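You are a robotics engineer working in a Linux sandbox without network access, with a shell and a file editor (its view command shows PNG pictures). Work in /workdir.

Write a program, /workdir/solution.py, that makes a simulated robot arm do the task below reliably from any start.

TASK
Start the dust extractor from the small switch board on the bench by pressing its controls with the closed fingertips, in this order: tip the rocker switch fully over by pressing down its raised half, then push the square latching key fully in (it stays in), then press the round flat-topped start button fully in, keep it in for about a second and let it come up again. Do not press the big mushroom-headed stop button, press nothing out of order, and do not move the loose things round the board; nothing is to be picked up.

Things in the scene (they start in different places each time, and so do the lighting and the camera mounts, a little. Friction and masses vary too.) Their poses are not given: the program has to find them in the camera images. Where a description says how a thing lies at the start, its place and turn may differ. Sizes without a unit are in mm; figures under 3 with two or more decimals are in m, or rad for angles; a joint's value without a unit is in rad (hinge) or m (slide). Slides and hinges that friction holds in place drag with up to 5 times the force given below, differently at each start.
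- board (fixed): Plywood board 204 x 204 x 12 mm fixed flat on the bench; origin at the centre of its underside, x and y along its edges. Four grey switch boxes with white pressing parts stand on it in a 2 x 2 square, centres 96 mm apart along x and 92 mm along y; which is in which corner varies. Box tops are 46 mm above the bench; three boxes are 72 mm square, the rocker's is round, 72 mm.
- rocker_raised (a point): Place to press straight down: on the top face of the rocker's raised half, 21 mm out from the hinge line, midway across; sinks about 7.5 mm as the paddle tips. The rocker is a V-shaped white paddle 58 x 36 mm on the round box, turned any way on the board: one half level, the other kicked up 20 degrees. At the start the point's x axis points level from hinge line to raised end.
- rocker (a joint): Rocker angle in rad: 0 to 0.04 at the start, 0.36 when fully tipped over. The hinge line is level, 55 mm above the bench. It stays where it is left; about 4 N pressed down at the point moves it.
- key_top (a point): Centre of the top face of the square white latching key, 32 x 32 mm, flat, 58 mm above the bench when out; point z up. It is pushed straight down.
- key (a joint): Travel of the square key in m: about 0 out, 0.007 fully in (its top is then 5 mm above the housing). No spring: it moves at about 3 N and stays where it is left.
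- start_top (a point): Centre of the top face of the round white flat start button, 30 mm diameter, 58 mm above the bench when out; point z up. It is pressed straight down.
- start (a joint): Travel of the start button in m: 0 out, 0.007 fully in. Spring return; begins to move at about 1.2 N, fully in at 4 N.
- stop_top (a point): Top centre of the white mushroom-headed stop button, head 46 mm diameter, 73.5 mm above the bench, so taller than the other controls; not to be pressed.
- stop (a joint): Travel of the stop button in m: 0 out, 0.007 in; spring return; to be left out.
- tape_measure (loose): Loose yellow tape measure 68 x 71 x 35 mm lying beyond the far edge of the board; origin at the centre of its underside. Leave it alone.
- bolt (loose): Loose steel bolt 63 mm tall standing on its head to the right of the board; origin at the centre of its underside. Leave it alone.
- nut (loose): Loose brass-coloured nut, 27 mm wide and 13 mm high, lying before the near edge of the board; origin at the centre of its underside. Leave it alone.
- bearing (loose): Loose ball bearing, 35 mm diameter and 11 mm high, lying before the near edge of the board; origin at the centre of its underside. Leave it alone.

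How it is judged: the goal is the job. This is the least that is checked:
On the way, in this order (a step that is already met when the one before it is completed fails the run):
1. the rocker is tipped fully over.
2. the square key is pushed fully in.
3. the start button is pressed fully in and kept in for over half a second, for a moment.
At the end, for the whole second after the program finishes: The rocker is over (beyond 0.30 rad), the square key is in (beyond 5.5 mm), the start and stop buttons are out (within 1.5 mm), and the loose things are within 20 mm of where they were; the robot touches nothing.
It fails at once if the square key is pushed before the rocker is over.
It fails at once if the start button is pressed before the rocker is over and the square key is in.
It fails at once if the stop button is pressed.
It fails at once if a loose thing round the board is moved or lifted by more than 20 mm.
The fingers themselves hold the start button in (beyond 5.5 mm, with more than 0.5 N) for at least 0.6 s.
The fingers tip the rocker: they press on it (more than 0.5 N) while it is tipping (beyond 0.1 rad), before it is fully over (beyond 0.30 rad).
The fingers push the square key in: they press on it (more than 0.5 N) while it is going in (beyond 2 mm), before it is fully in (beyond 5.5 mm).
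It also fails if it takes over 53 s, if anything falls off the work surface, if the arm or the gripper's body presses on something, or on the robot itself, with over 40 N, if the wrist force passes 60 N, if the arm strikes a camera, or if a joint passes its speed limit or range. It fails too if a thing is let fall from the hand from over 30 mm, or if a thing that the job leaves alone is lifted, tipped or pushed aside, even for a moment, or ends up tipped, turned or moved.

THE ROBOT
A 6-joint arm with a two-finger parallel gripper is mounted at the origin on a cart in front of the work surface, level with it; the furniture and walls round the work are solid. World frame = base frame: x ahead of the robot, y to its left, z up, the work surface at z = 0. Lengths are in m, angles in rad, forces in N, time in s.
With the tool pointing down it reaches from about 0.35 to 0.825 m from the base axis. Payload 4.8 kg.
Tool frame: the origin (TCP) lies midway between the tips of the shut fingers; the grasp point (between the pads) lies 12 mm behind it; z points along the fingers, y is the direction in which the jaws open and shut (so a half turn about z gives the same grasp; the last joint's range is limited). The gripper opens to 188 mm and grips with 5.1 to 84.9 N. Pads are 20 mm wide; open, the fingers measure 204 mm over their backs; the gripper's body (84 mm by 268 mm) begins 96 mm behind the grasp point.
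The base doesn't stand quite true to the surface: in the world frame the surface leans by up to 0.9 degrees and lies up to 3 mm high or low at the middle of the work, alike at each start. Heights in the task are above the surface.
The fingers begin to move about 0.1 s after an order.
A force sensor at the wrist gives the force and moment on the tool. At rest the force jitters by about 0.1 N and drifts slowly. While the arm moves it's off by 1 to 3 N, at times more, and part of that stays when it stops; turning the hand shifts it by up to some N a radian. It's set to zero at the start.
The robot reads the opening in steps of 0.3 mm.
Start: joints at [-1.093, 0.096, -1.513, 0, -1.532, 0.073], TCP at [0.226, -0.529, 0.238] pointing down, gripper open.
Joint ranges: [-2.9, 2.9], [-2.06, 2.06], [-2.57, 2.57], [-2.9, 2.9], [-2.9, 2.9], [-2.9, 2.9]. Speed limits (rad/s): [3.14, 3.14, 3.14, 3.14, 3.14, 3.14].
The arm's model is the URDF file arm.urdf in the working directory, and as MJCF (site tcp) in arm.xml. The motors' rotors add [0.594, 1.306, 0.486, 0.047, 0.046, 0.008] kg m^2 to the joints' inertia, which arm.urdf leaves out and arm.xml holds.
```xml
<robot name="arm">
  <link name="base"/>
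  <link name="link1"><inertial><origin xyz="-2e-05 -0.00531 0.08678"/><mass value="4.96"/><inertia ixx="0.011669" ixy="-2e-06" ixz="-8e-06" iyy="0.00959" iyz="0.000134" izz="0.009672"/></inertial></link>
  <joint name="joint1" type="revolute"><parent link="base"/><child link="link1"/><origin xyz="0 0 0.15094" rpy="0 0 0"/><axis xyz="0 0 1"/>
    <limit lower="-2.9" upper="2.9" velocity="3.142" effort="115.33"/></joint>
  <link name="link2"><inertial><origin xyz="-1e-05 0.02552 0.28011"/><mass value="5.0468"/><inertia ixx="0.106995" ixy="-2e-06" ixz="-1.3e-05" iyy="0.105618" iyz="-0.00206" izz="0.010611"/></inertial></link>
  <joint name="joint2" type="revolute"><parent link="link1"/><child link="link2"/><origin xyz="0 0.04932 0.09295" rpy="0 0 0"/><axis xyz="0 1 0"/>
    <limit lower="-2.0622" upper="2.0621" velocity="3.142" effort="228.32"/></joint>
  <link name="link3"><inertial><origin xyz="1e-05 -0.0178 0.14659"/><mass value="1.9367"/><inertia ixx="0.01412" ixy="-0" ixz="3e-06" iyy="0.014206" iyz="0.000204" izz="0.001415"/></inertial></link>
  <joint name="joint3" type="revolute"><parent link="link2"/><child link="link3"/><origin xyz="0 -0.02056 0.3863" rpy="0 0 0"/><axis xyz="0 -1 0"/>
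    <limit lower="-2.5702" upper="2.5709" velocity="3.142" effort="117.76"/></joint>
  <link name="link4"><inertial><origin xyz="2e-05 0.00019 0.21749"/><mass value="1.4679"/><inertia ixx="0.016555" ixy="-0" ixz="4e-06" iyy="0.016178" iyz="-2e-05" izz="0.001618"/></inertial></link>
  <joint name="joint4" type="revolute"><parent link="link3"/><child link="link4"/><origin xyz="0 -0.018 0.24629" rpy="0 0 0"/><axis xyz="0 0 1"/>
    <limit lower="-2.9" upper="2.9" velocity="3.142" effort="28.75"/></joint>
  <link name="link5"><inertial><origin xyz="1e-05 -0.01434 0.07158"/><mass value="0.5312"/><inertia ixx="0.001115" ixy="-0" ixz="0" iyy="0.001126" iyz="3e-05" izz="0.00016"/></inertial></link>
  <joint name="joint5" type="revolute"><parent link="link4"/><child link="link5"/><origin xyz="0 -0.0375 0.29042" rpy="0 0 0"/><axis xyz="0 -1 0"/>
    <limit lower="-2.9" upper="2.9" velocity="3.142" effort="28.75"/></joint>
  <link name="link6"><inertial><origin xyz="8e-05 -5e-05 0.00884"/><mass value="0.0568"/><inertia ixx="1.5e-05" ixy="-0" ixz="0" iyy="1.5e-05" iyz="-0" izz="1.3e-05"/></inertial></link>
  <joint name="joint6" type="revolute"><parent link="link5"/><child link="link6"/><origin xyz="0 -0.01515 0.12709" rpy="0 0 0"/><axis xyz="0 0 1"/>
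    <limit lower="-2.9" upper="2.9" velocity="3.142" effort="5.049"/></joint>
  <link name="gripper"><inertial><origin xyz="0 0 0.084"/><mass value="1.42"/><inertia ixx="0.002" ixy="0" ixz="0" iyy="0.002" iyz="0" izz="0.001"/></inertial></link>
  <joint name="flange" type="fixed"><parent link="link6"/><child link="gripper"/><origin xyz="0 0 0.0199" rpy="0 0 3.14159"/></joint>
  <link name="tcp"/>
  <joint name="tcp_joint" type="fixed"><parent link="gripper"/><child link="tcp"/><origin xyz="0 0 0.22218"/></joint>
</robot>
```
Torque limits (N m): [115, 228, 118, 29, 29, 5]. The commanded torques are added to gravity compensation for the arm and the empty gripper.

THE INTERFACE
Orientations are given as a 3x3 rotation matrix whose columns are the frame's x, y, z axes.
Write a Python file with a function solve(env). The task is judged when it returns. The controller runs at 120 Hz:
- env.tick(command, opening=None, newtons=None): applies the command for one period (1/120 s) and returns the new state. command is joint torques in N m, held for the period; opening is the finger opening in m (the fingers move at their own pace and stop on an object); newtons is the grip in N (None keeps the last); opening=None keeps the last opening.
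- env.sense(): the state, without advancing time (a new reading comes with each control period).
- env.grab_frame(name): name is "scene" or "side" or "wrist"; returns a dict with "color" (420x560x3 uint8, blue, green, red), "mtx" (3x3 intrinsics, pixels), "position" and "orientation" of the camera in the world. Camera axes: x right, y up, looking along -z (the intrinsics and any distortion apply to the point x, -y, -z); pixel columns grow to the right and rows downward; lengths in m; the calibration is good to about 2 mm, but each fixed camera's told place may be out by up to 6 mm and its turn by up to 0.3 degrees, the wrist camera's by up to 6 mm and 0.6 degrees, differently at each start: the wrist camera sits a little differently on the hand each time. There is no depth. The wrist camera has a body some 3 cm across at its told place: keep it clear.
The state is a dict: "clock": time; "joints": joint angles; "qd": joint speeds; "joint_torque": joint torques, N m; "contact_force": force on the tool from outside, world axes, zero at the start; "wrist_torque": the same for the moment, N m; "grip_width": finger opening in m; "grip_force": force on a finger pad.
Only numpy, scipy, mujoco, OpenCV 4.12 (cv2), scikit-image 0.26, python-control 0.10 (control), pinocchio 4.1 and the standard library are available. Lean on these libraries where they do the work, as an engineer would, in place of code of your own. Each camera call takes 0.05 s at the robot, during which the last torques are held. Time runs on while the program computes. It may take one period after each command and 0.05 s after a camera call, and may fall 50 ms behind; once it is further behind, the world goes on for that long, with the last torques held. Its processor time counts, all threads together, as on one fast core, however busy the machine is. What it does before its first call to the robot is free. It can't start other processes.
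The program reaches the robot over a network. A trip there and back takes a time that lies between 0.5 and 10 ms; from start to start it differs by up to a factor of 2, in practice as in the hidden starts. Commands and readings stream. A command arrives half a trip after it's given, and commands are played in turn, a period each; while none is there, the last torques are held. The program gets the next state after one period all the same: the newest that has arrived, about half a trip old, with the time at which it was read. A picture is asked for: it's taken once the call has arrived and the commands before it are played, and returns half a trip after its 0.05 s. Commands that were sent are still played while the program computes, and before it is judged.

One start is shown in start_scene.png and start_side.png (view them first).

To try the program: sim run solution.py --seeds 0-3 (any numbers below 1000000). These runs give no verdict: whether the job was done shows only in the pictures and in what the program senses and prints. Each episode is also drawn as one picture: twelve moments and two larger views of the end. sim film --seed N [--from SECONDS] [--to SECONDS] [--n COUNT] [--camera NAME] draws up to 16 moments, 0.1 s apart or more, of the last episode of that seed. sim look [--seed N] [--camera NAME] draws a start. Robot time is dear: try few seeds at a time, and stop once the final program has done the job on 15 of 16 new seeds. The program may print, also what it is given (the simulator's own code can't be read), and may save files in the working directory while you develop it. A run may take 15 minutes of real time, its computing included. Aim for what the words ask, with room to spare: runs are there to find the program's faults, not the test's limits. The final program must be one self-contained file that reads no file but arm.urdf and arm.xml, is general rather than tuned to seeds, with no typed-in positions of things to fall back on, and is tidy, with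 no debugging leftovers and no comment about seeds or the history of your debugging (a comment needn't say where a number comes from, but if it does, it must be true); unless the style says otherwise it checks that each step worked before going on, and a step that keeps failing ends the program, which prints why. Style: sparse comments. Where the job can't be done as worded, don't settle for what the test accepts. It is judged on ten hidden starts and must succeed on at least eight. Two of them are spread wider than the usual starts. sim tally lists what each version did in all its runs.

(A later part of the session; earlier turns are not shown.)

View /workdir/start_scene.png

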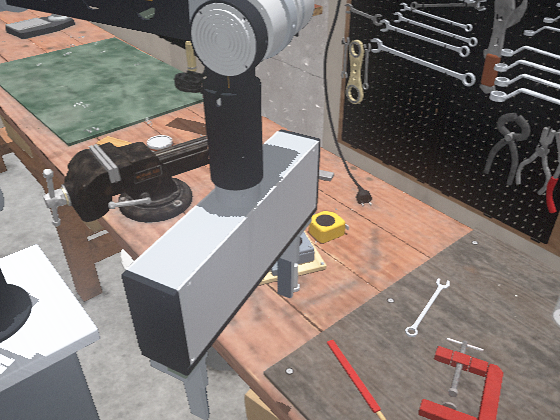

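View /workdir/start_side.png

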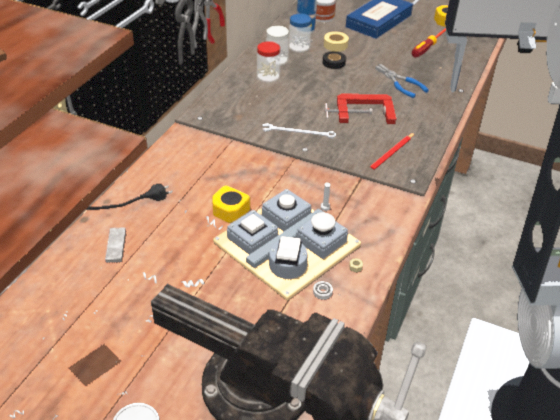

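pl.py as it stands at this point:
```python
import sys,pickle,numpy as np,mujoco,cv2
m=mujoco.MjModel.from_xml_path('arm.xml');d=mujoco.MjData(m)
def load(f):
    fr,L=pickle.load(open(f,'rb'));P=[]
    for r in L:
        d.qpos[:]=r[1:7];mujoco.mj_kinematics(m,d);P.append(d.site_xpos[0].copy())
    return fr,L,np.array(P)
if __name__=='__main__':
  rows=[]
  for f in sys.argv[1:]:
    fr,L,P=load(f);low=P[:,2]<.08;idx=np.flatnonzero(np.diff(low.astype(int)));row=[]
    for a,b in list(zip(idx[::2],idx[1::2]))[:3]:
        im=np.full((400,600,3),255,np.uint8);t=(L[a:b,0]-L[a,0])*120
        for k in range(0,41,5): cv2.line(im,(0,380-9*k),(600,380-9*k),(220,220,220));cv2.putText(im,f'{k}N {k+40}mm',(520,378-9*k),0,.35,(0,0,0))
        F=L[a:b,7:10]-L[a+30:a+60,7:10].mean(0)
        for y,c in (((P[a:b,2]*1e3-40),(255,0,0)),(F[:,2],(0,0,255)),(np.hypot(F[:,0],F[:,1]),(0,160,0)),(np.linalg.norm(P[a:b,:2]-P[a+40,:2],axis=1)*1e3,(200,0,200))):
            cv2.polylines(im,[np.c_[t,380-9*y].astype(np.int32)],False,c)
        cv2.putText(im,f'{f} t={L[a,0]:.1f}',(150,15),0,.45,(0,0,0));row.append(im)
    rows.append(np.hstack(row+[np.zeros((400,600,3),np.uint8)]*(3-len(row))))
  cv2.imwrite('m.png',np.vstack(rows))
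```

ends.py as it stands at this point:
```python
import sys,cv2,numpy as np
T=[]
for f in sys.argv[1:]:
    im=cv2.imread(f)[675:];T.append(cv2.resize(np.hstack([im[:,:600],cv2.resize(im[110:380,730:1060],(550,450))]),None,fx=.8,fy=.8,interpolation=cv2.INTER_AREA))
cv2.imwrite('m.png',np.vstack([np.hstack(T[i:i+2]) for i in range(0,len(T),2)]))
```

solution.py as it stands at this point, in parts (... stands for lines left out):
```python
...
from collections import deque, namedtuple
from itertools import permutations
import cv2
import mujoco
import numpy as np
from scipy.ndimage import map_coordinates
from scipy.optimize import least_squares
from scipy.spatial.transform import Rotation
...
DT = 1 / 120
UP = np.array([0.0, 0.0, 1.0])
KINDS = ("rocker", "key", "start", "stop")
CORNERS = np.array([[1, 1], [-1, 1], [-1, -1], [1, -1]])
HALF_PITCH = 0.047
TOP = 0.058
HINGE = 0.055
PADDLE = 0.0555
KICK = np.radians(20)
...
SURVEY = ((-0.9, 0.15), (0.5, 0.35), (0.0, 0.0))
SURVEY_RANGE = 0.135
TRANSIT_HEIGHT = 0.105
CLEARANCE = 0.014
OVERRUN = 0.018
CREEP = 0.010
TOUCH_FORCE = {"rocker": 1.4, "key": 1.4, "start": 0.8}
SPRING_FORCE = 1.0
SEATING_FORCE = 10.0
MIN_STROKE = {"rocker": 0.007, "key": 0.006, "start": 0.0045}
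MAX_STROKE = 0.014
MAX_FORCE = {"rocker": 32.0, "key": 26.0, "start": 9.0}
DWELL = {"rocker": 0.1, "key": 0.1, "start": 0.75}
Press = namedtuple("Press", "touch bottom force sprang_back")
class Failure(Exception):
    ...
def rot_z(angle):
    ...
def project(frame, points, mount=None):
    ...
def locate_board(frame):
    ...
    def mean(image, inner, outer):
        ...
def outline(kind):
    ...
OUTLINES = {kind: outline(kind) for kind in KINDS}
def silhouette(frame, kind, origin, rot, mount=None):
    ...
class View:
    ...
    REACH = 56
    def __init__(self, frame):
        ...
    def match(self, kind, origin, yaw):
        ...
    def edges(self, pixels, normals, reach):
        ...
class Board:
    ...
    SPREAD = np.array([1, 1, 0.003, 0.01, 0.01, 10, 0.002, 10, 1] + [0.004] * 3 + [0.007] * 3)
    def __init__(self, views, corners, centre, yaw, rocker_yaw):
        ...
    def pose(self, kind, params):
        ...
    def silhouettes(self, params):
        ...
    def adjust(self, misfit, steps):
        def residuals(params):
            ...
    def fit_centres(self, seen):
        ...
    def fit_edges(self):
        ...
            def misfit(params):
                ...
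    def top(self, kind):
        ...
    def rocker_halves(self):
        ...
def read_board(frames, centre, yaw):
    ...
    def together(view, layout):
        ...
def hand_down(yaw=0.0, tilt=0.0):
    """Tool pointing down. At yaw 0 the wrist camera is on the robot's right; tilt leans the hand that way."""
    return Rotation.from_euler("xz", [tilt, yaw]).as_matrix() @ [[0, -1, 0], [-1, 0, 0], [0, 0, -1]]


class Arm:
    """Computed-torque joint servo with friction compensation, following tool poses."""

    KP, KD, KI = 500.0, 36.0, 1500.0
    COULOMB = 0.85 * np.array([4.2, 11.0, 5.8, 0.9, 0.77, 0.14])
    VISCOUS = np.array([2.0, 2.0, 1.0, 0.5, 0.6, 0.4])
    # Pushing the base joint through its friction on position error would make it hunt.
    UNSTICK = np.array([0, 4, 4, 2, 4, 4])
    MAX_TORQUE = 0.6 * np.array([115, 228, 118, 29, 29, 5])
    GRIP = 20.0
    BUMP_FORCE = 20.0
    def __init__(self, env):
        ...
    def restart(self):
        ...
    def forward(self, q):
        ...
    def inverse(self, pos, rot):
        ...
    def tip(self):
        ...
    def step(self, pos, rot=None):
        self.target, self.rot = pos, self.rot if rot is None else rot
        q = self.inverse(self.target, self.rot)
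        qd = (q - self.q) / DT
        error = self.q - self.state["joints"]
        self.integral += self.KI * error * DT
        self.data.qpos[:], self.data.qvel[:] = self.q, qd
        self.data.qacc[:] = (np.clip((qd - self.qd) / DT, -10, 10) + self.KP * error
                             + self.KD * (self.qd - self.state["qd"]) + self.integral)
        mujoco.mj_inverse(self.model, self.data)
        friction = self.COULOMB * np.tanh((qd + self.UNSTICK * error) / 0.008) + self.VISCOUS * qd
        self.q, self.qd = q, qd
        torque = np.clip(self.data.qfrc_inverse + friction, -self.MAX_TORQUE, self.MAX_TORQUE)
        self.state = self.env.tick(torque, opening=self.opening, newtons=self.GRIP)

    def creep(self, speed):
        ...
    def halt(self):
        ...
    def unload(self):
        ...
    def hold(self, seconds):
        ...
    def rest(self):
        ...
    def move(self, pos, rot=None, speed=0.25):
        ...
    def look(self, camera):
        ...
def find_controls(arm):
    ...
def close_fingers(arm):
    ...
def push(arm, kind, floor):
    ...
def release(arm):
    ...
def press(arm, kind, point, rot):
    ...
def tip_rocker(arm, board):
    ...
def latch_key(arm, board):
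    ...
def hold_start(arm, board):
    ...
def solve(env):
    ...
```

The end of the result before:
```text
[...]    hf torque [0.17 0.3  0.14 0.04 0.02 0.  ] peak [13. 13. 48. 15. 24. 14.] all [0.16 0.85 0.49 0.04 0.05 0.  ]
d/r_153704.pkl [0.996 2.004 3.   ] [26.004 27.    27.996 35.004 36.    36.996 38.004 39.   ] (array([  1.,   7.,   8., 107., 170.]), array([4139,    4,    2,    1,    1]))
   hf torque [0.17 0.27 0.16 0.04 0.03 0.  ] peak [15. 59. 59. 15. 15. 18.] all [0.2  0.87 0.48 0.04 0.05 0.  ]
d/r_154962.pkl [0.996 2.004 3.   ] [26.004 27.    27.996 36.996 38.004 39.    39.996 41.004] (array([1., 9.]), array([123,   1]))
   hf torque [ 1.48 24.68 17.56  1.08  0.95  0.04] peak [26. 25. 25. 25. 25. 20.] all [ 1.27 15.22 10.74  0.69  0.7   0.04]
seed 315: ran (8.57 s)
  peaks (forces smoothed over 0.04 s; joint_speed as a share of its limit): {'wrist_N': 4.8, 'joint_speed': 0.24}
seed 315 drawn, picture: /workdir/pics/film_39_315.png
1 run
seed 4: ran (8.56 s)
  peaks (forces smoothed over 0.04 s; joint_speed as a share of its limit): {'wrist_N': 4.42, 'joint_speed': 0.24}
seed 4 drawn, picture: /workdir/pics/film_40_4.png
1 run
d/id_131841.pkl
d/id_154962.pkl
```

```bash
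cd /workdir; cat > idn.py <<'E'
import pickle,numpy as np,mujoco
np.set_printoptions(precision=3,suppress=True,linewidth=200)
m=mujoco.MjModel.from_xml_path('arm.xml');d=mujoco.MjData(m)
def M(q):
    d.qpos[:]=q;mujoco.mj_forward(m,d);A=np.zeros((6,6))
    for i in range(6):
        v=np.zeros(6);r=np.zeros(6);v[i]=1;mujoco.mj_mulM(m,d,r,v);A[i]=r
    return A
for f in ('d/id_131841.pkl','d/id_154962.pkl'):
  L=pickle.load(open(f,'rb'));print(f,len(L))
  for a,b in ((110,440),(560,800)):
    v=L[a:b,7:12];u=L[a:b,13:18];n=6;Mm=M(L[(a+b)//2,1:7])[:5,:5]
    dv=np.diff(v,axis=0,prepend=v[:1])*120
    X=np.hstack([dv[n-k:len(v)-k] for k in range(1,n)]+[u[n-k:len(v)-k] for k in range(0,n)]+[np.sign(v[n:]),np.ones((len(v)-n,1))])
    W=np.linalg.lstsq(X,dv[n:],rcond=None)[0]
    A=[W[5*k:5*k+5].T for k in range(n-1)];B=[W[5*(n-1+k):5*(n+k)].T for k in range(n)]
    print(' B22',np.array([(x@Mm)[1,1] for x in B]),'B33',np.array([(x@Mm)[2,2] for x in B]),'B55',np.array([(x@Mm)[4,4] for x in B]))
    out=[]
    for hz in range(8,60,3):
        z=np.exp(2j*np.pi*hz/120)
        G=np.linalg.solve(np.eye(5)-sum(x*z**-(k+1) for k,x in enumerate(A)),sum(x*z**-k for k,x in enumerate(B)))/120/(1-1/z)/z
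        ev=np.linalg.eigvals(36*G@Mm);e=ev[abs(ev).argmax()];out.append('%d:%.1f@%d'%(hz,abs(e),np.degrees(np.angle(e))))
    print(' ',' '.join(out))
E
python3 idn.py
```

```text
d/id_131841.pkl 865
 B22 [ 1.486 -0.817 -0.433 -0.306  0.202  0.032] B33 [ 1.932 -0.924 -0.406 -0.168  0.233 -0.011] B55 [ 1.25  -0.648 -0.262 -0.092  0.014 -0.091]
  8:0.9@-45 11:1.2@-54 14:1.2@-76 17:1.9@-27 20:1.8@-78 23:1.2@-103 26:0.9@-113 29:0.8@-121 32:0.7@-127 35:0.6@-132 38:0.6@-137 41:0.6@-143 44:0.6@-151 47:0.5@-158 50:0.5@-155 53:0.5@-163 56:0.5@-170 59:0.5@-177
 B22 [ 2.386 -0.635 -1.263 -0.259  0.25   0.524] B33 [ 2.477 -0.981 -1.764  0.867  0.843 -0.048] B55 [ 1.812 -0.984 -0.052 -0.053 -0.173  0.076]
  8:0.8@-57 11:0.9@44 14:2.9@14 17:3.6@-64 20:2.1@-95 23:1.5@-105 26:1.3@-110 29:1.2@-121 32:1.0@-129 35:0.9@-135 38:0.9@-141 41:0.8@-147 44:0.7@-152 47:0.7@-157 50:0.7@-162 53:0.7@-166 56:0.7@-171 59:0.7@-177
d/id_154962.pkl 865
 B22 [-0.039  1.403 -0.957 -0.326 -0.229  0.197] B33 [ 0.023  1.792 -1.069 -0.213  0.002  0.123] B55 [-0.051  1.324 -0.498 -0.116 -0.27  -0.154]
  8:1.5@-92 11:1.3@-113 14:1.1@-133 17:1.9@-73 20:1.8@-141 23:1.2@-172 26:0.9@171 29:0.8@152 32:0.7@134 35:0.6@118 38:0.5@101 41:0.5@99 44:0.5@83 47:0.5@68 50:0.5@56 53:0.5@41 56:0.5@24 59:0.5@6
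 B22 [-0.032  2.351 -1.924 -0.775  0.923  0.158] B33 [-0.119  2.478 -1.48  -0.431 -0.118  1.101] B55 [ 0.053  1.655 -0.217 -0.06  -0.451 -0.066]
  8:1.2@-91 11:1.1@-106 14:2.6@-24 17:3.7@-113 20:2.1@-156 23:1.5@-177 26:1.2@170 29:1.1@150 32:1.0@133 35:0.9@118 38:0.9@103 41:0.8@88 44:0.8@72 47:0.7@58 50:0.7@45 53:0.7@32 56:0.7@19 59:0.7@4
```

```bash
cd /workdir; cat > idn2.py <<'E'
exec(open('idn.py').read().split('for f in')[0])
mods=[]
for f,sh in (('d/id_131841.pkl',0),('d/id_154962.pkl',1)):
  L=pickle.load(open(f,'rb'))
  for a,b in ((70,300),(250,470),(540,820)):
    v=L[a:b,7:12];u=L[a-sh:b-sh,13:18];n=5;Mm=M(L[(a+b)//2,1:7])[:5,:5]
    dv=np.diff(v,axis=0,prepend=v[:1])*120
    X=np.hstack([dv[n-k:len(v)-k] for k in range(1,n)]+[u[n-k:len(v)-k] for k in range(0,n)]+[np.sign(v[n:]),np.ones((len(v)-n,1))])
    W=np.linalg.lstsq(X,dv[n:],rcond=None)[0]
    mods.append(([W[5*k:5*k+5].T for k in range(n-1)],[W[5*(n-1+k):5*(n+k)].T for k in range(n)],Mm))
arm=np.diag(m.dof_armature[:5])
def gm(mod,kp,kd,share,delay):
    A,B,Mm=mod;worst=0
    for hz in np.arange(9,60,.25):
        z=np.exp(2j*np.pi*hz/120)
        G=np.linalg.solve(np.eye(5)-sum(x*z**-(k+1) for k,x in enumerate(A)),sum(x*z**-k for k,x in enumerate(B)))/120/(1-1/z)/z**(1+delay)
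        ev=np.linalg.eigvals(G@(kd*(arm+share*(Mm-arm))+kp*Mm/(2j*np.pi*hz)))
        ev=ev[abs(abs(np.degrees(np.angle(ev)))-180)<8]
        if len(ev): worst=max(worst,abs(ev).max())
    return worst
for kp,kd,s in ((500,36,1),(260,20,1),(200,16,1),(300,30,.3),(250,26,.35),(200,24,.3)):
    print(kp,kd,s,[np.array([gm(x,kp,kd,s,dl) for x in mods]).round(2) for dl in (0,1,2)])
print(np.diag(mods[1][2]),np.diag(mods[2][2]))
E
python3 idn2.py
```

```text
500 36 1 [array([0.55, 0.46, 0.68, 0.55, 0.43, 0.64]), array([1.69, 0.89, 1.8 , 1.49, 0.97, 1.71]), array([2.93, 1.09, 3.46, 2.5 , 1.11, 3.15])]
260 20 1 [array([0.3 , 0.26, 0.38, 0.31, 0.24, 0.36]), array([0.94, 0.49, 1.  , 0.81, 0.54, 0.95]), array([1.63, 0.6 , 1.85, 1.39, 0.62, 1.75])]
200 16 1 [array([0.24, 0.21, 0.3 , 0.24, 0.19, 0.28]), array([0.75, 0.39, 0.8 , 0.65, 0.43, 0.74]), array([1.3 , 0.48, 1.48, 1.11, 0.49, 1.4 ])]
300 30 0.3 [array([0.22, 0.18, 0.26, 0.22, 0.17, 0.25]), array([0.71, 0.36, 0.74, 0.62, 0.4 , 0.71]), array([1.17, 0.46, 1.35, 1.01, 0.48, 1.24])]
250 26 0.35 [array([0.2 , 0.17, 0.24, 0.2 , 0.16, 0.23]), array([0.65, 0.34, 0.69, 0.58, 0.38, 0.67]), array([1.09, 0.42, 1.26, 0.94, 0.44, 1.16])]
200 24 0.3 [array([0.17, 0.15, 0.21, 0.17, 0.14, 0.2 ]), array([0.55, 0.29, 0.59, 0.48, 0.32, 0.55]), array([0.93, 0.36, 1.07, 0.8 , 0.38, 0.99])]
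[1.567 3.306 1.538 0.137 0.128] [2.028 3.63  1.576 0.136 0.128]
```

```bash
cd /workdir; python3 - <<'E'
s=open('idn2.py').read().split('for kp,kd,s in')[0]
s=s.replace("def gm(mod,kp,kd,share,delay)","def gm(mod,kp,kd,wp,wd,delay)").replace("(kd*(arm+share*(Mm-arm))+kp*Mm/(2j*np.pi*hz))","(kd*Mm+wd*Wr+(kp*Mm+wp*Wr)/(2j*np.pi*hz))").replace("np.arange(9,","np.arange(5,")
exec(s);Wr=np.diag([0,0,0,1,1.])
for g in ((180,15,0,0),(180,15,35,1.5),(170,14,35,1.5),(150,13,30,1.3)):
    print(g,[np.array([gm(x,*g,dl) for x in mods]).round(2) for dl in (0,1)])
E
```

```text
(180, 15, 0, 0) [array([0.23, 0.19, 0.28, 0.23, 0.18, 0.27]), array([0.7 , 0.37, 0.73, 0.61, 0.4 , 0.69])]
(180, 15, 35, 1.5) [array([0.27, 0.25, 0.29, 0.28, 0.24, 0.3 ]), array([0.71, 0.36, 0.71, 0.6 , 0.4 , 0.69])]
(170, 14, 35, 1.5) [array([0.26, 0.24, 0.27, 0.27, 0.23, 0.28]), array([0.66, 0.33, 0.67, 0.56, 0.37, 0.64])]
(150, 13, 30, 1.3) [array([0.23, 0.22, 0.25, 0.24, 0.21, 0.26]), array([0.61, 0.31, 0.62, 0.52, 0.34, 0.59])]
```

```bash
cd /workdir; python3 - <<'E'
s=open('solution.py').read()
s=s.replace('''    KP, KD, KI = 500.0, 36.0, 1500.0
''','''    # Higher inertia-scaled gains excite the joints' flex when the network is slow; the light wrist takes more.
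    KP, KD, INTEGRAL_RATE = 170.0, 14.0, 3.0
    WRIST_KP = np.array([0, 0, 0, 35, 35, 3])
    WRIST_KD = np.array([0, 0, 0, 1.5, 1.5, 0.15])
''')
a=s.index('        error = self.q - self.state');b=s.index('        self.state = self.env.tick(torque')
s=s[:a]+'''        error, lag = self.q - self.state["joints"], self.qd - self.state["qd"]
        self.integral += self.INTEGRAL_RATE * error * DT
        offset = error + self.integral
        self.data.qpos[:], self.data.qvel[:] = self.q, qd
        self.data.qacc[:] = np.clip((qd - self.qd) / DT, -10, 10) + self.KP * offset + self.KD * lag
        mujoco.mj_inverse(self.model, self.data)
        wrist = self.WRIST_KP * offset + self.WRIST_KD * lag
        friction = self.COULOMB * np.tanh((qd + self.UNSTICK * error) / 0.008) + self.VISCOUS * qd
        self.q, self.qd = q, qd
        torque = np.clip(self.data.qfrc_inverse + wrist + friction, -self.MAX_TORQUE, self.MAX_TORQUE)
'''+s[b:]
open('solution.py','w').write(s)
E
cat solution.py wrap.txt > dev.py; sim run dev.py --seeds 315;  sim run dev.py --seeds 4; python3 pl.py d/r_154962.pkl d/r_131841.pkl; python3 - <<'E'
import numpy as np
from pl import load
from scipy.signal import butter,filtfilt
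b,a=butter(2,12/60,'high')
for f in ('d/r_154962.pkl','d/r_131841.pkl'):
    fr,L,P=load(f);T=filtfilt(b,a,L[:,11:17],axis=0);F=np.linalg.norm(L[:,7:10],axis=1)*(P[:,2]>.085)
    print(np.array([np.median(abs(T[i:i+120,1])) for i in range(0,len(T),120)]).round(2),F.max())
E
```

View /workdir/m.png

```text
seed 315: ran (26.95 s, 1.05 s of it while the program computed)
  peaks (forces smoothed over 0.04 s; joint_speed as a share of its limit): {'wrist_N': 19.98, 'joint_speed': 0.55}
  printed:
    fit [0.82 0.95 1.   0.9 ] lean [0.1 0.4] mount [-3.4  3.1  0.3]
    fit [0.56 0.95 0.97 0.88] lean [0.4 0.2] mount [-2.4  3.9 -0.6]
    rocker: sank 10.4 mm, held with 20 N
    rocker at [ 448. -136.   65.] touch 68.8 stroke 10.4 force 20.0 back False
    key: sank 6.7 mm, held with 17 N
    key at [452. -65.  60.] touch 60.7 stroke 6.7 force 17.1 back False
    start: sank 6.8 mm, held with 12 N
    start at [ 543. -162.   59.] touch 60.2 stroke 6.8 force 11.9 back True
    Done: rocker over, key in, start button held and released.
    d/r_154962.pkl
seed 315 drawn, picture: /workdir/pics/film_41_315.png
1 run
seed 4: ran (26.47 s, 0.75 s of it while the program computed)
  peaks (forces smoothed over 0.04 s; joint_speed as a share of its limit): {'wrist_N': 23.79, 'joint_speed': 0.58}
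  printed:
    fit [0.89 0.76 0.93 0.95] lean [0.1 0. ] mount [-1.3 -2.3  3.1]
    fit [0.57 0.76 0.89 0.95] lean [-0.5  0.2] mount [-0.2 -5.   3.3]
    rocker: sank 10.0 mm, held with 26 N
    rocker at [ 529. -323.   64.] touch 67.4 stroke 10.0 force 26.1 back False
    key: sank 7.2 mm, held with 21 N
    key at [ 546. -213.   59.] touch 60.3 stroke 7.2 force 21.0 back False
    start: sank 6.8 mm, held with 11 N
    start at [ 451. -207.   59.] touch 60.6 stroke 6.8 force 10.7 back True
    Done: rocker over, key in, start button held and released.
    d/r_131841.pkl
seed 4 drawn, picture: /workdir/pics/film_42_4.png
1 run
[0.1  0.05 0.06 0.04 0.05 0.06 0.04 0.05 0.1  0.05 0.04 0.08 0.1  0.07
 0.06 0.06 0.09 0.05 0.07 0.09 0.09 0.07 0.06 0.05 0.13] 7.554742077046042
[0.08 0.04 0.05 0.04 0.06 0.06 0.05 0.06 0.06 0.05 0.06 0.08 0.06 0.06
 0.04 0.04 0.08 0.06 0.09 0.05 0.05 0.04 0.04 0.06 0.08] 9.545350656782055
```

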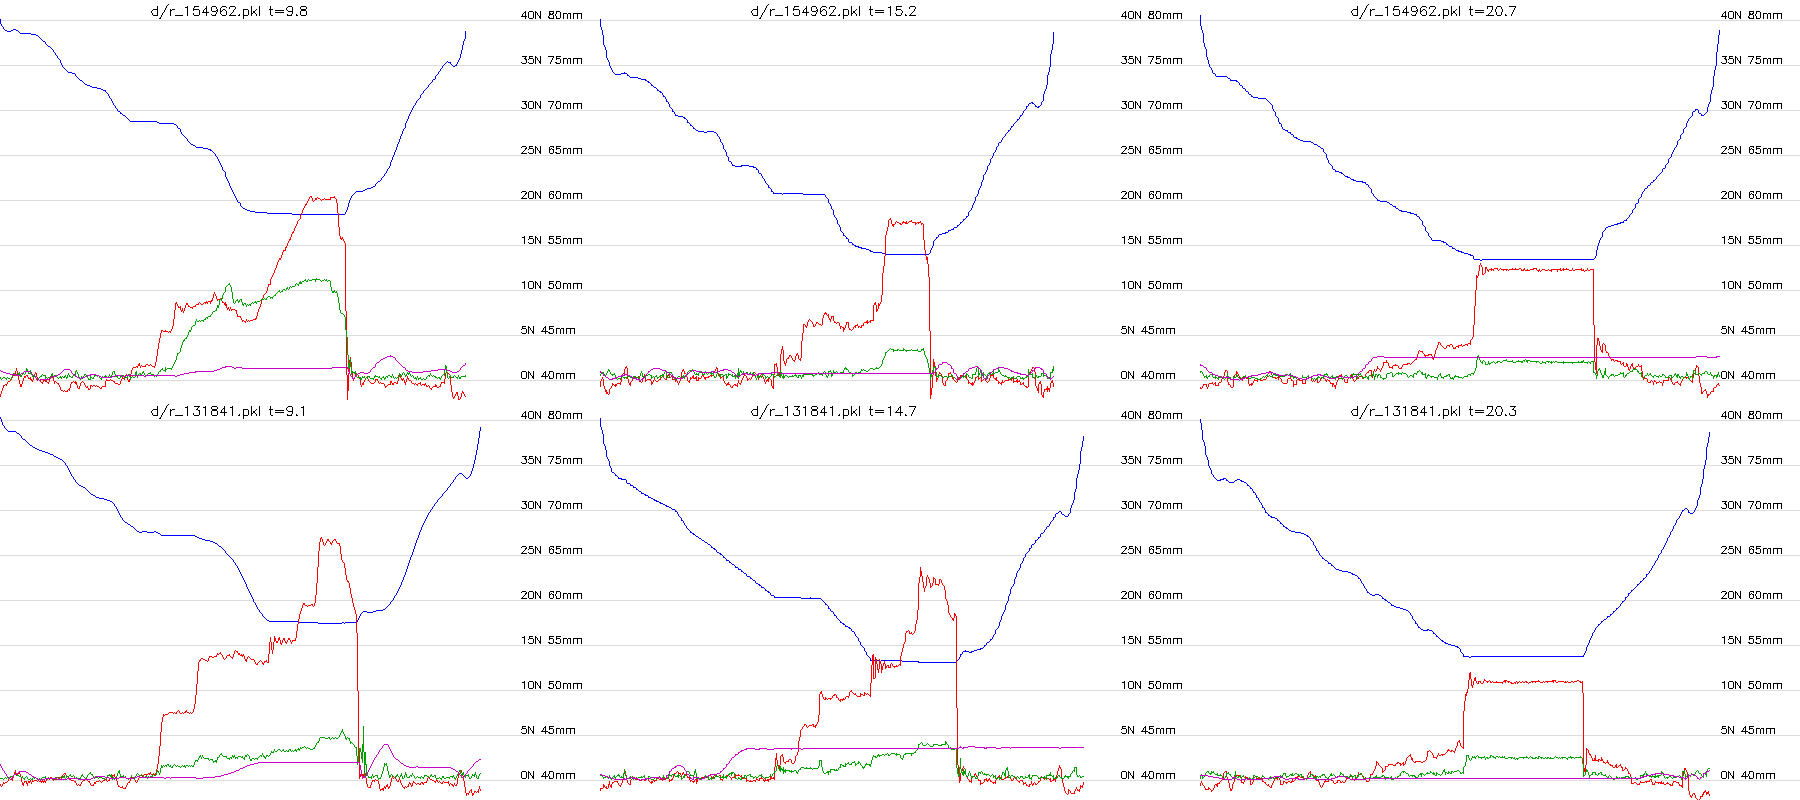

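```bash
cd /workdir; python3 - <<'E'
import numpy as np
from pl import load
for f,pts in (('d/r_154962.pkl',[(448,-136),(452,-65),(543,-162)]),('d/r_131841.pkl',[(529,-323),(546,-213),(451,-207)])):
    fr,L,P=load(f);idx=np.flatnonzero(np.diff((P[:,2]<.08).astype(int)))
    for a,p in zip(idx[::2],pts): print([(P[a+k,:2]*1e3-p).round(1).tolist() for k in (0,40,80,120,160,200)])
s=open('idn2.py').read().split('for kp,kd,s in')[0]
s=s.replace("def gm(mod,kp,kd,share,delay)","def gm(mod,kp,kd,wp,wd,delay)").replace("(kd*(arm+share*(Mm-arm))+kp*Mm/(2j*np.pi*hz))","(kd*Mm+np.diag(wd)+(kp*Mm+np.diag(wp))/(2j*np.pi*hz))").replace("np.arange(9,","np.arange(5,")
exec(s)
for g in ((170,14,[400,0,0,35,35],[20,0,0,1.5,1.5]),(170,14,[400,300,0,35,35],[20,20,0,1.5,1.5]),(170,14,[400,0,150,35,35],[20,0,10,1.5,1.5]),(170,14,[600,0,0,35,35],[35,0,0,1.5,1.5])):
    print(g,[np.array([gm(x,*g,dl) for x in mods]).round(2) for dl in (1,)])
E
```

```text
[[-0.3, 1.2], [0.8, 1.0], [0.6, 1.1], [0.3, 1.2], [0.3, 1.2], [0.3, 1.8]]
[[-1.6, 0.0], [-0.6, -0.0], [-0.5, -0.0], [0.4, -0.1], [0.1, -0.1], [0.1, -0.1]]
[[1.5, 0.9], [-0.1, 1.2], [0.4, 1.1], [0.4, 1.1], [-0.1, 0.4], [-0.4, -1.3]]
[[2.0, -1.2], [0.5, -0.4], [0.5, -0.4], [0.3, -0.3], [0.3, -0.4], [0.3, -0.4]]
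[[-0.9, -1.8], [-0.4, -2.0], [1.1, -2.5], [0.3, -1.6], [1.1, 1.1], [1.0, 1.1]]
[[-0.4, 0.7], [0.1, 0.6], [0.4, 0.5], [0.0, 0.6], [0.1, 0.6], [-0.1, 0.6]]
(170, 14, [400, 0, 0, 35, 35], [20, 0, 0, 1.5, 1.5]) [array([0.66, 0.5 , 0.67, 0.56, 0.54, 0.64])]
(170, 14, [400, 300, 0, 35, 35], [20, 20, 0, 1.5, 1.5]) [array([0.76, 0.5 , 0.84, 0.67, 0.54, 0.81])]
(170, 14, [400, 0, 150, 35, 35], [20, 0, 10, 1.5, 1.5]) [array([0.75, 0.5 , 0.74, 0.65, 0.54, 0.68])]
(170, 14, [600, 0, 0, 35, 35], [35, 0, 0, 1.5, 1.5]) [array([0.71, 0.67, 0.67, 0.74, 0.71, 0.64])]
```

```bash
cd /workdir; sed -i 's/WRIST_KP = np.array(\[0,/EXTRA_KP = np.array([400,/; s/WRIST_KD = np.array(\[0,/EXTRA_KD = np.array([20,/; s/wrist = self.WRIST_KP \* offset + self.WRIST_KD \* lag/extra = self.EXTRA_KP * offset + self.EXTRA_KD * lag/; s/qfrc_inverse + wrist +/qfrc_inverse + extra +/; s/when the network is slow; the light wrist takes more./when the network is slow; base and wrist take more./' solution.py; grep -n -i "extra\b\|EXTRA_\|WRIST_" solution.py; (sim run solution.py --seeds 315; sim run solution.py --seeds 400-407) | grep -v "drawn\|printed"
```

```text
272:    EXTRA_KP = np.array([400, 0, 0, 35, 35, 3])
273:    EXTRA_KD = np.array([20, 0, 0, 1.5, 1.5, 0.15])
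324:        extra = self.EXTRA_KP * offset + self.EXTRA_KD * lag
327:        torque = np.clip(self.data.qfrc_inverse + extra + friction, -self.MAX_TORQUE, self.MAX_TORQUE)
seed 315: ran (27.11 s, 1.06 s of it while the program computed)
  peaks (forces smoothed over 0.04 s; joint_speed as a share of its limit): {'wrist_N': 22.62, 'joint_speed': 0.55}
    rocker: sank 10.4 mm, held with 22 N
    key: sank 6.7 mm, held with 20 N
    start: sank 6.4 mm, held with 12 N
    Done: rocker over, key in, start button held and released.
1 run
seed 400: ran (27.5 s, 0.97 s of it while the program computed)
  peaks (forces smoothed over 0.04 s; joint_speed as a share of its limit): {'wrist_N': 21.6, 'joint_speed': 0.53}
    rocker: sank 10.0 mm, held with 24 N
    key: sank 7.2 mm, held with 21 N
    start: sank 5.9 mm, held with 10 N
    Done: rocker over, key in, start button held and released.
seed 401: ran (26.74 s, 0.88 s of it while the program computed)
  peaks (forces smoothed over 0.04 s; joint_speed as a share of its limit): {'wrist_N': 25.87, 'joint_speed': 0.56}
    rocker: sank 10.3 mm, held with 27 N
    key: sank 7.1 mm, held with 23 N
    start: sank 6.8 mm, held with 10 N
    Done: rocker over, key in, start button held and released.
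seed 402: ran (26.7 s, 0.87 s of it while the program computed)
  peaks (forces smoothed over 0.04 s; joint_speed as a share of its limit): {'wrist_N': 15.17, 'joint_speed': 0.55}
    rocker: sank 10.3 mm, held with 16 N
    key: sank 6.8 mm, held with 16 N
    start: sank 7.1 mm, held with 10 N
    Done: rocker over, key in, start button held and released.
seed 403: ran (26.86 s, 0.95 s of it while the program computed)
  peaks (forces smoothed over 0.04 s; joint_speed as a share of its limit): {'wrist_N': 19.65, 'joint_speed': 0.52}
    rocker: sank 9.6 mm, held with 16 N
    key: sank 6.9 mm, held with 21 N
    start: sank 6.4 mm, held with 11 N
    Done: rocker over, key in, start button held and released.
seed 404: ran (27.22 s, 0.99 s of it while the program computed)
  peaks (forces smoothed over 0.04 s; joint_speed as a share of its limit): {'wrist_N': 24.48, 'joint_speed': 0.55}
    rocker: sank 9.9 mm, held with 27 N
    key: sank 6.9 mm, held with 24 N
    start: sank 6.6 mm, held with 11 N
    Done: rocker over, key in, start button held and released.
seed 405: ran (27.06 s, 0.92 s of it while the program computed)
  peaks (forces smoothed over 0.04 s; joint_speed as a share of its limit): {'wrist_N': 22.0, 'joint_speed': 0.56}
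    rocker: sank 9.9 mm, held with 21 N
    key: sank 7.0 mm, held with 23 N
    start: sank 6.7 mm, held with 9 N
    Done: rocker over, key in, start button held and released.
seed 406: ran (27.12 s, 0.78 s of it while the program computed)
  peaks (forces smoothed over 0.04 s; joint_speed as a share of its limit): {'wrist_N': 20.88, 'joint_speed': 0.54}
    rocker: sank 9.7 mm, held with 21 N
    key: sank 6.9 mm, held with 16 N
    start: sank 7.0 mm, held with 10 N
    Done: rocker over, key in, start button held and released.
seed 407: ran (26.61 s, 0.98 s of it while the program computed)
  peaks (forces smoothed over 0.04 s; joint_speed as a share of its limit): {'wrist_N': 19.05, 'joint_speed': 0.54}
    rocker: sank 10.0 mm, held with 18 N
    key: sank 7.0 mm, held with 21 N
    start: sank 5.6 mm, held with 9 N
    Done: rocker over, key in, start button held and released.
8 run
```

```bash
cd /workdir; sim run solution.py --seeds 408-415 | grep -v "drawn\|printed"; python3 ends.py pics/film_*_40[0-7].png; cp m.png m2.png; python3 ends.py pics/film_*_40[89].png pics/film_*_41?.png; sim tally solution.py | tail -6
```

View /workdir/m2.png

View /workdir/m.png

```text
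seed 408: ran (26.93 s, 0.97 s of it while the program computed)
  peaks (forces smoothed over 0.04 s; joint_speed as a share of its limit): {'wrist_N': 18.3, 'joint_speed': 0.56}
    rocker: sank 10.2 mm, held with 16 N
    key: sank 7.3 mm, held with 20 N
    start: sank 6.4 mm, held with 10 N
    Done: rocker over, key in, start button held and released.
seed 409: ran (27.07 s, 0.92 s of it while the program computed)
  peaks (forces smoothed over 0.04 s; joint_speed as a share of its limit): {'wrist_N': 24.81, 'joint_speed': 0.57}
    rocker: sank 10.3 mm, held with 27 N
    key: sank 7.0 mm, held with 21 N
    start: sank 6.9 mm, held with 10 N
    Done: rocker over, key in, start button held and released.
seed 410: ran (27.25 s, 0.97 s of it while the program computed)
  peaks (forces smoothed over 0.04 s; joint_speed as a share of its limit): {'wrist_N': 22.39, 'joint_speed': 0.54}
    rocker: sank 10.3 mm, held with 25 N
    key: sank 7.2 mm, held with 21 N
    start: sank 6.7 mm, held with 9 N
    Done: rocker over, key in, start button held and released.
seed 411: ran (26.95 s, 1.01 s of it while the program computed)
  peaks (forces smoothed over 0.04 s; joint_speed as a share of its limit): {'wrist_N': 21.0, 'joint_speed': 0.54}
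    rocker: sank 9.9 mm, held with 21 N
    key: sank 7.1 mm, held with 24 N
    start: sank 6.6 mm, held with 9 N
    Done: rocker over, key in, start button held and released.
seed 412: ran (26.88 s, 0.7 s of it while the program computed)
  peaks (forces smoothed over 0.04 s; joint_speed as a share of its limit): {'wrist_N': 27.68, 'joint_speed': 0.54}
    rocker: sank 10.5 mm, held with 29 N
    key: sank 7.0 mm, held with 15 N
    start: sank 6.9 mm, held with 9 N
    Done: rocker over, key in, start button held and released.
seed 413: ran (26.77 s, 0.93 s of it while the program computed)
  peaks (forces smoothed over 0.04 s; joint_speed as a share of its limit): {'wrist_N': 20.22, 'joint_speed': 0.56}
    rocker: sank 10.1 mm, held with 20 N
    key: sank 6.7 mm, held with 21 N
    start: sank 6.5 mm, held with 11 N
    Done: rocker over, key in, start button held and released.
seed 414: ran (26.69 s, 0.97 s of it while the program computed)
  peaks (forces smoothed over 0.04 s; joint_speed as a share of its limit): {'wrist_N': 17.38, 'joint_speed': 0.57}
    rocker: sank 9.8 mm, held with 20 N
    key: sank 7.1 mm, held with 19 N
    start: sank 6.9 mm, held with 11 N
    Done: rocker over, key in, start button held and released.
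seed 415: ran (26.82 s, 0.96 s of it while the program computed)
  peaks (forces smoothed over 0.04 s; joint_speed as a share of its limit): {'wrist_N': 25.91, 'joint_speed': 0.53}
    rocker: sank 9.6 mm, held with 27 N
    key: sank 7.0 mm, held with 14 N
    start: sank 6.8 mm, held with 9 N
    Done: rocker over, key in, start button held and released.
8 run
version 7, solution.py: 8 runs, on seeds 200-207; peak wrist force 26 N, highest fall 0 mm, largest shift of a thing to be left alone 0 mm
version 8, solution.py: 16 runs, on seeds 300-315; peak wrist force 25 N, highest fall 0 mm, largest shift of a thing to be left alone 0 mm
version 9, dev.py: 1 runs, on seeds 315; peak wrist force 20 N, highest fall 0 mm, largest shift of a thing to be left alone 0 mm
version 10, ident.py: 2 runs, on seeds 4,315; peak wrist force 5 N, highest fall 0 mm, largest shift of a thing to be left alone 0 mm
version 11, dev.py: 2 runs, on seeds 4,315; peak wrist force 24 N, highest fall 0 mm, largest shift of a thing to be left alone 0 mm
version 12, solution.py as it stands: 17 runs, on seeds 315,400-415; peak wrist force 28 N, highest fall 0 mm, largest shift of a thing to be left alone 0 mm
```

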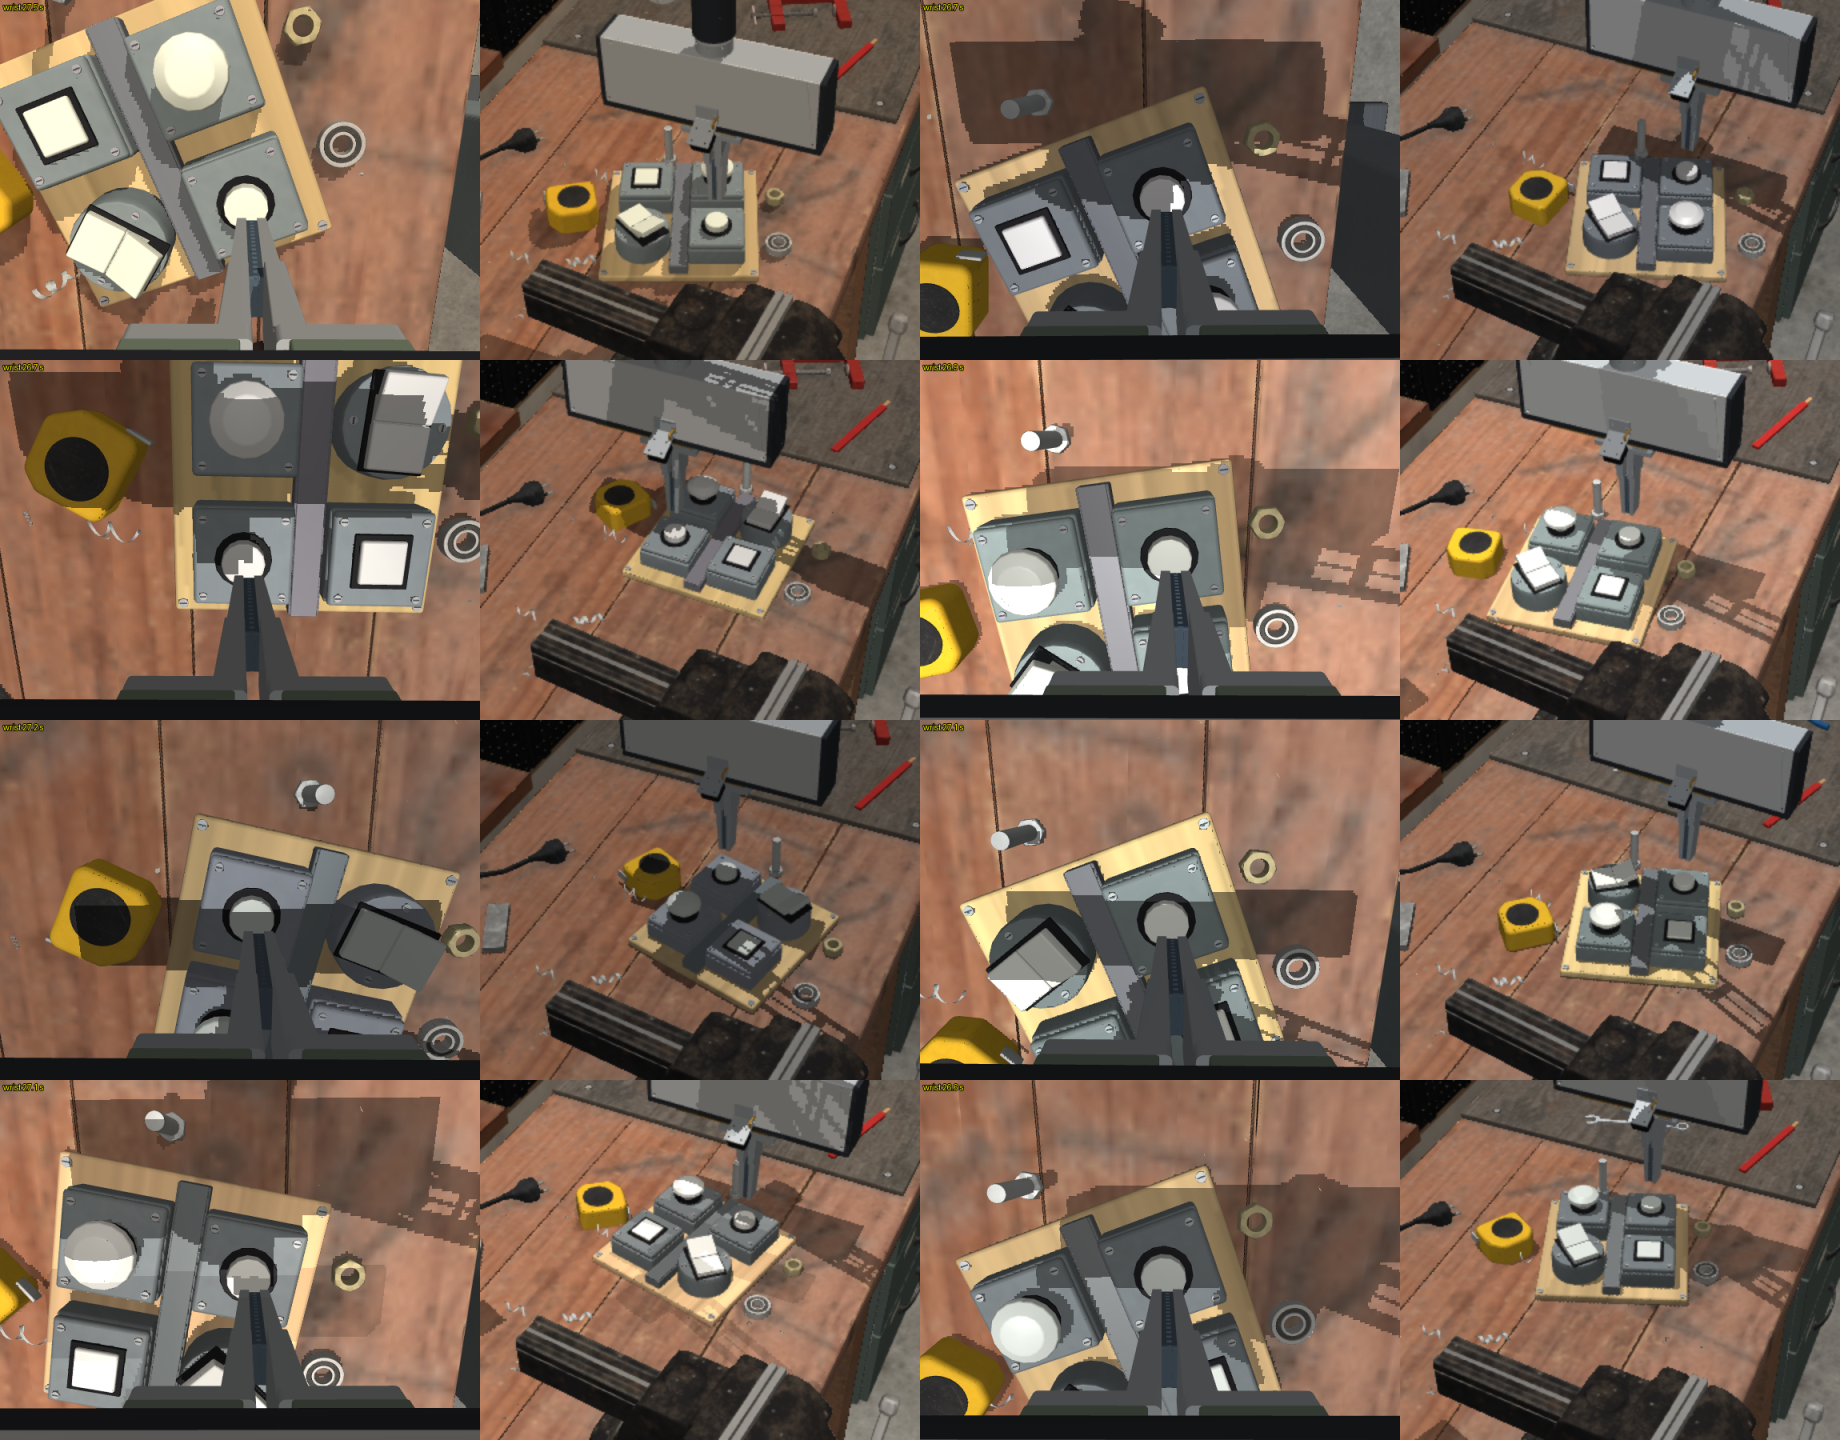

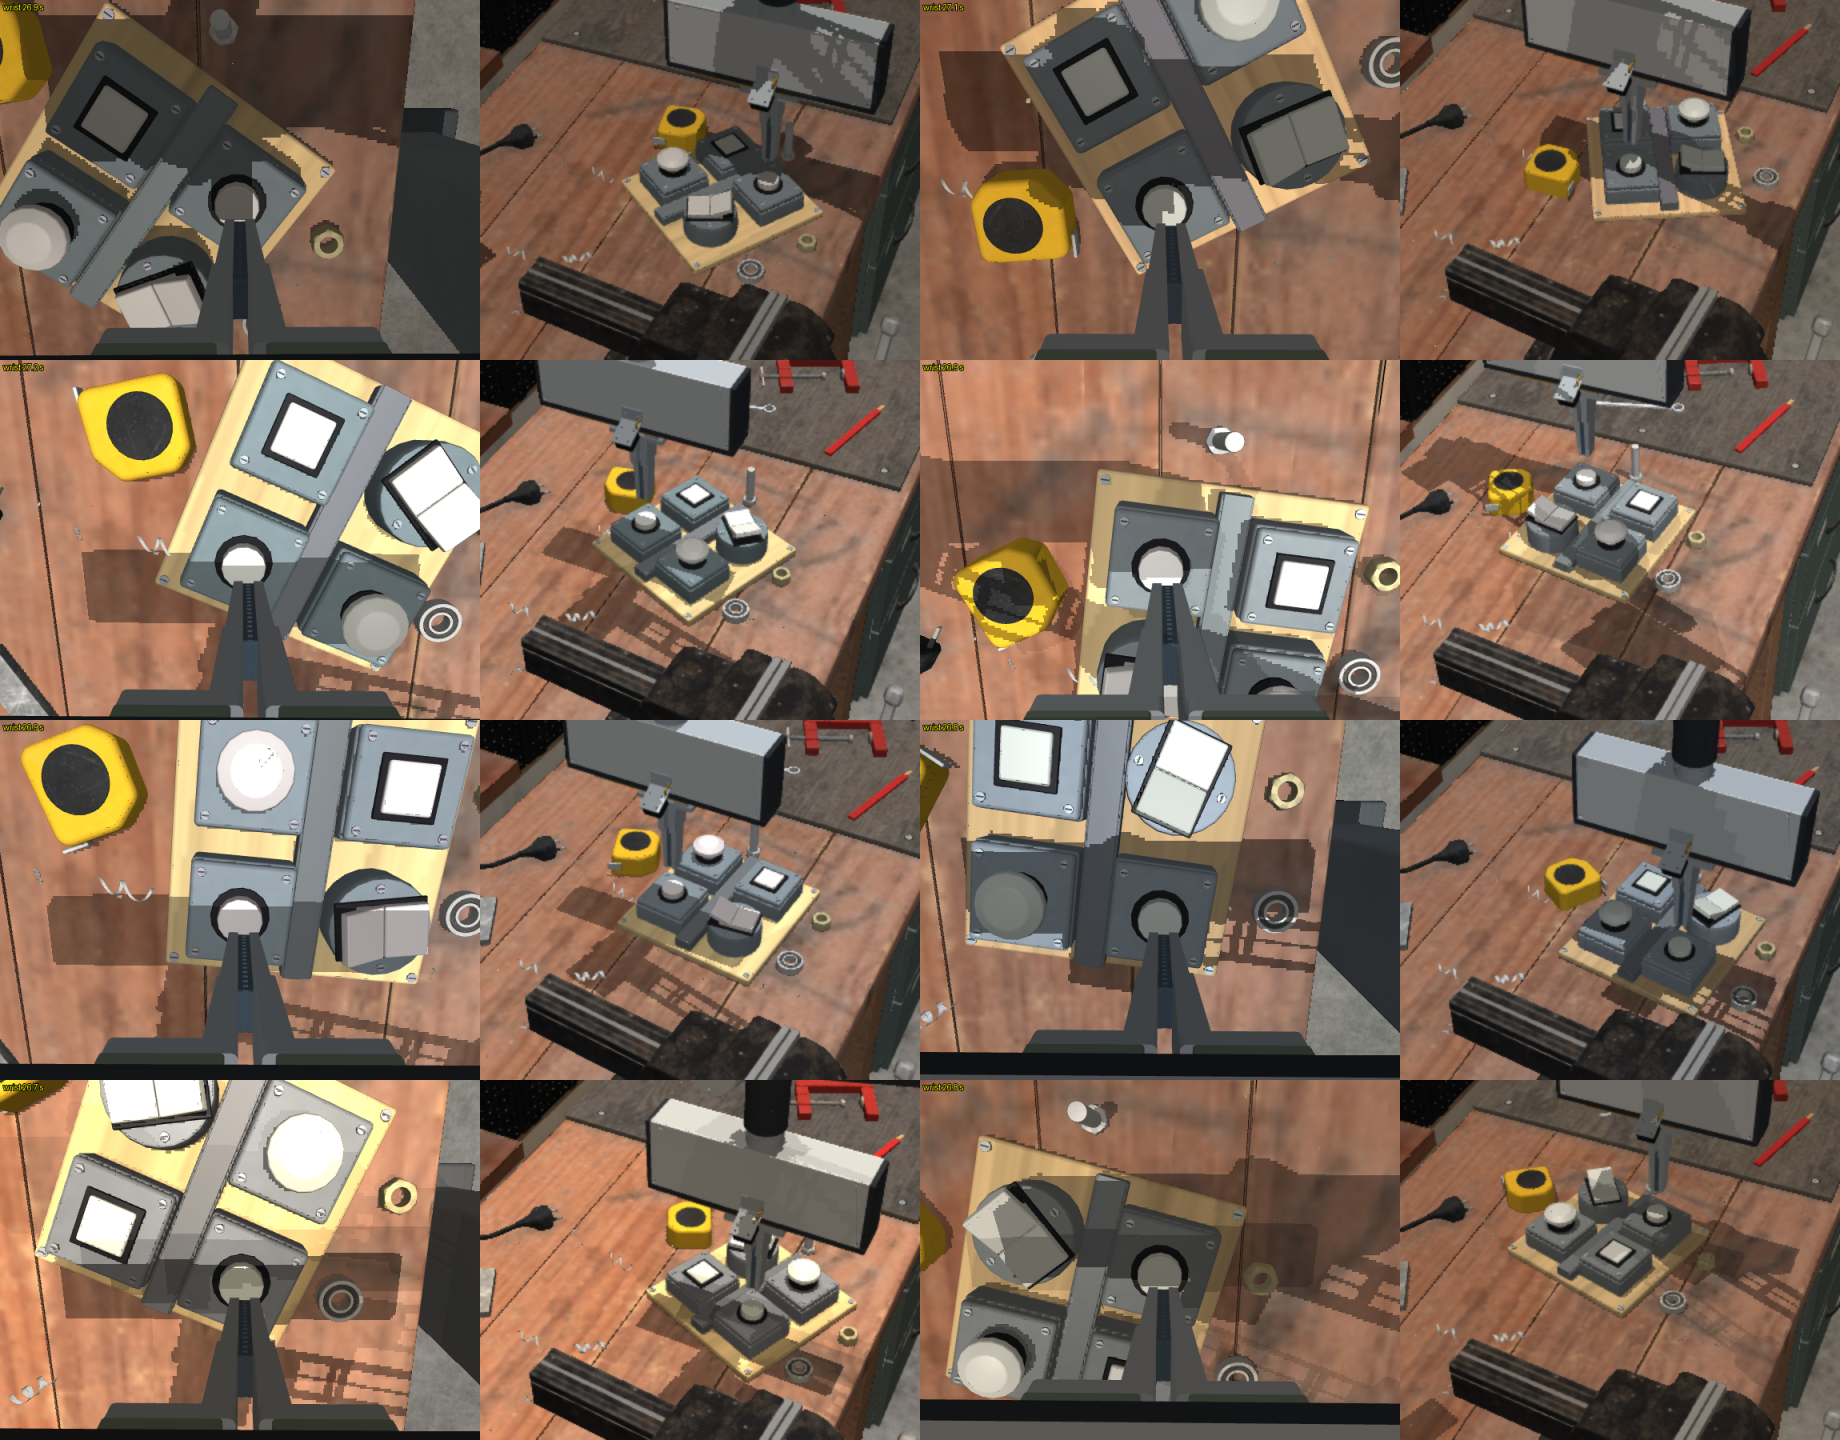

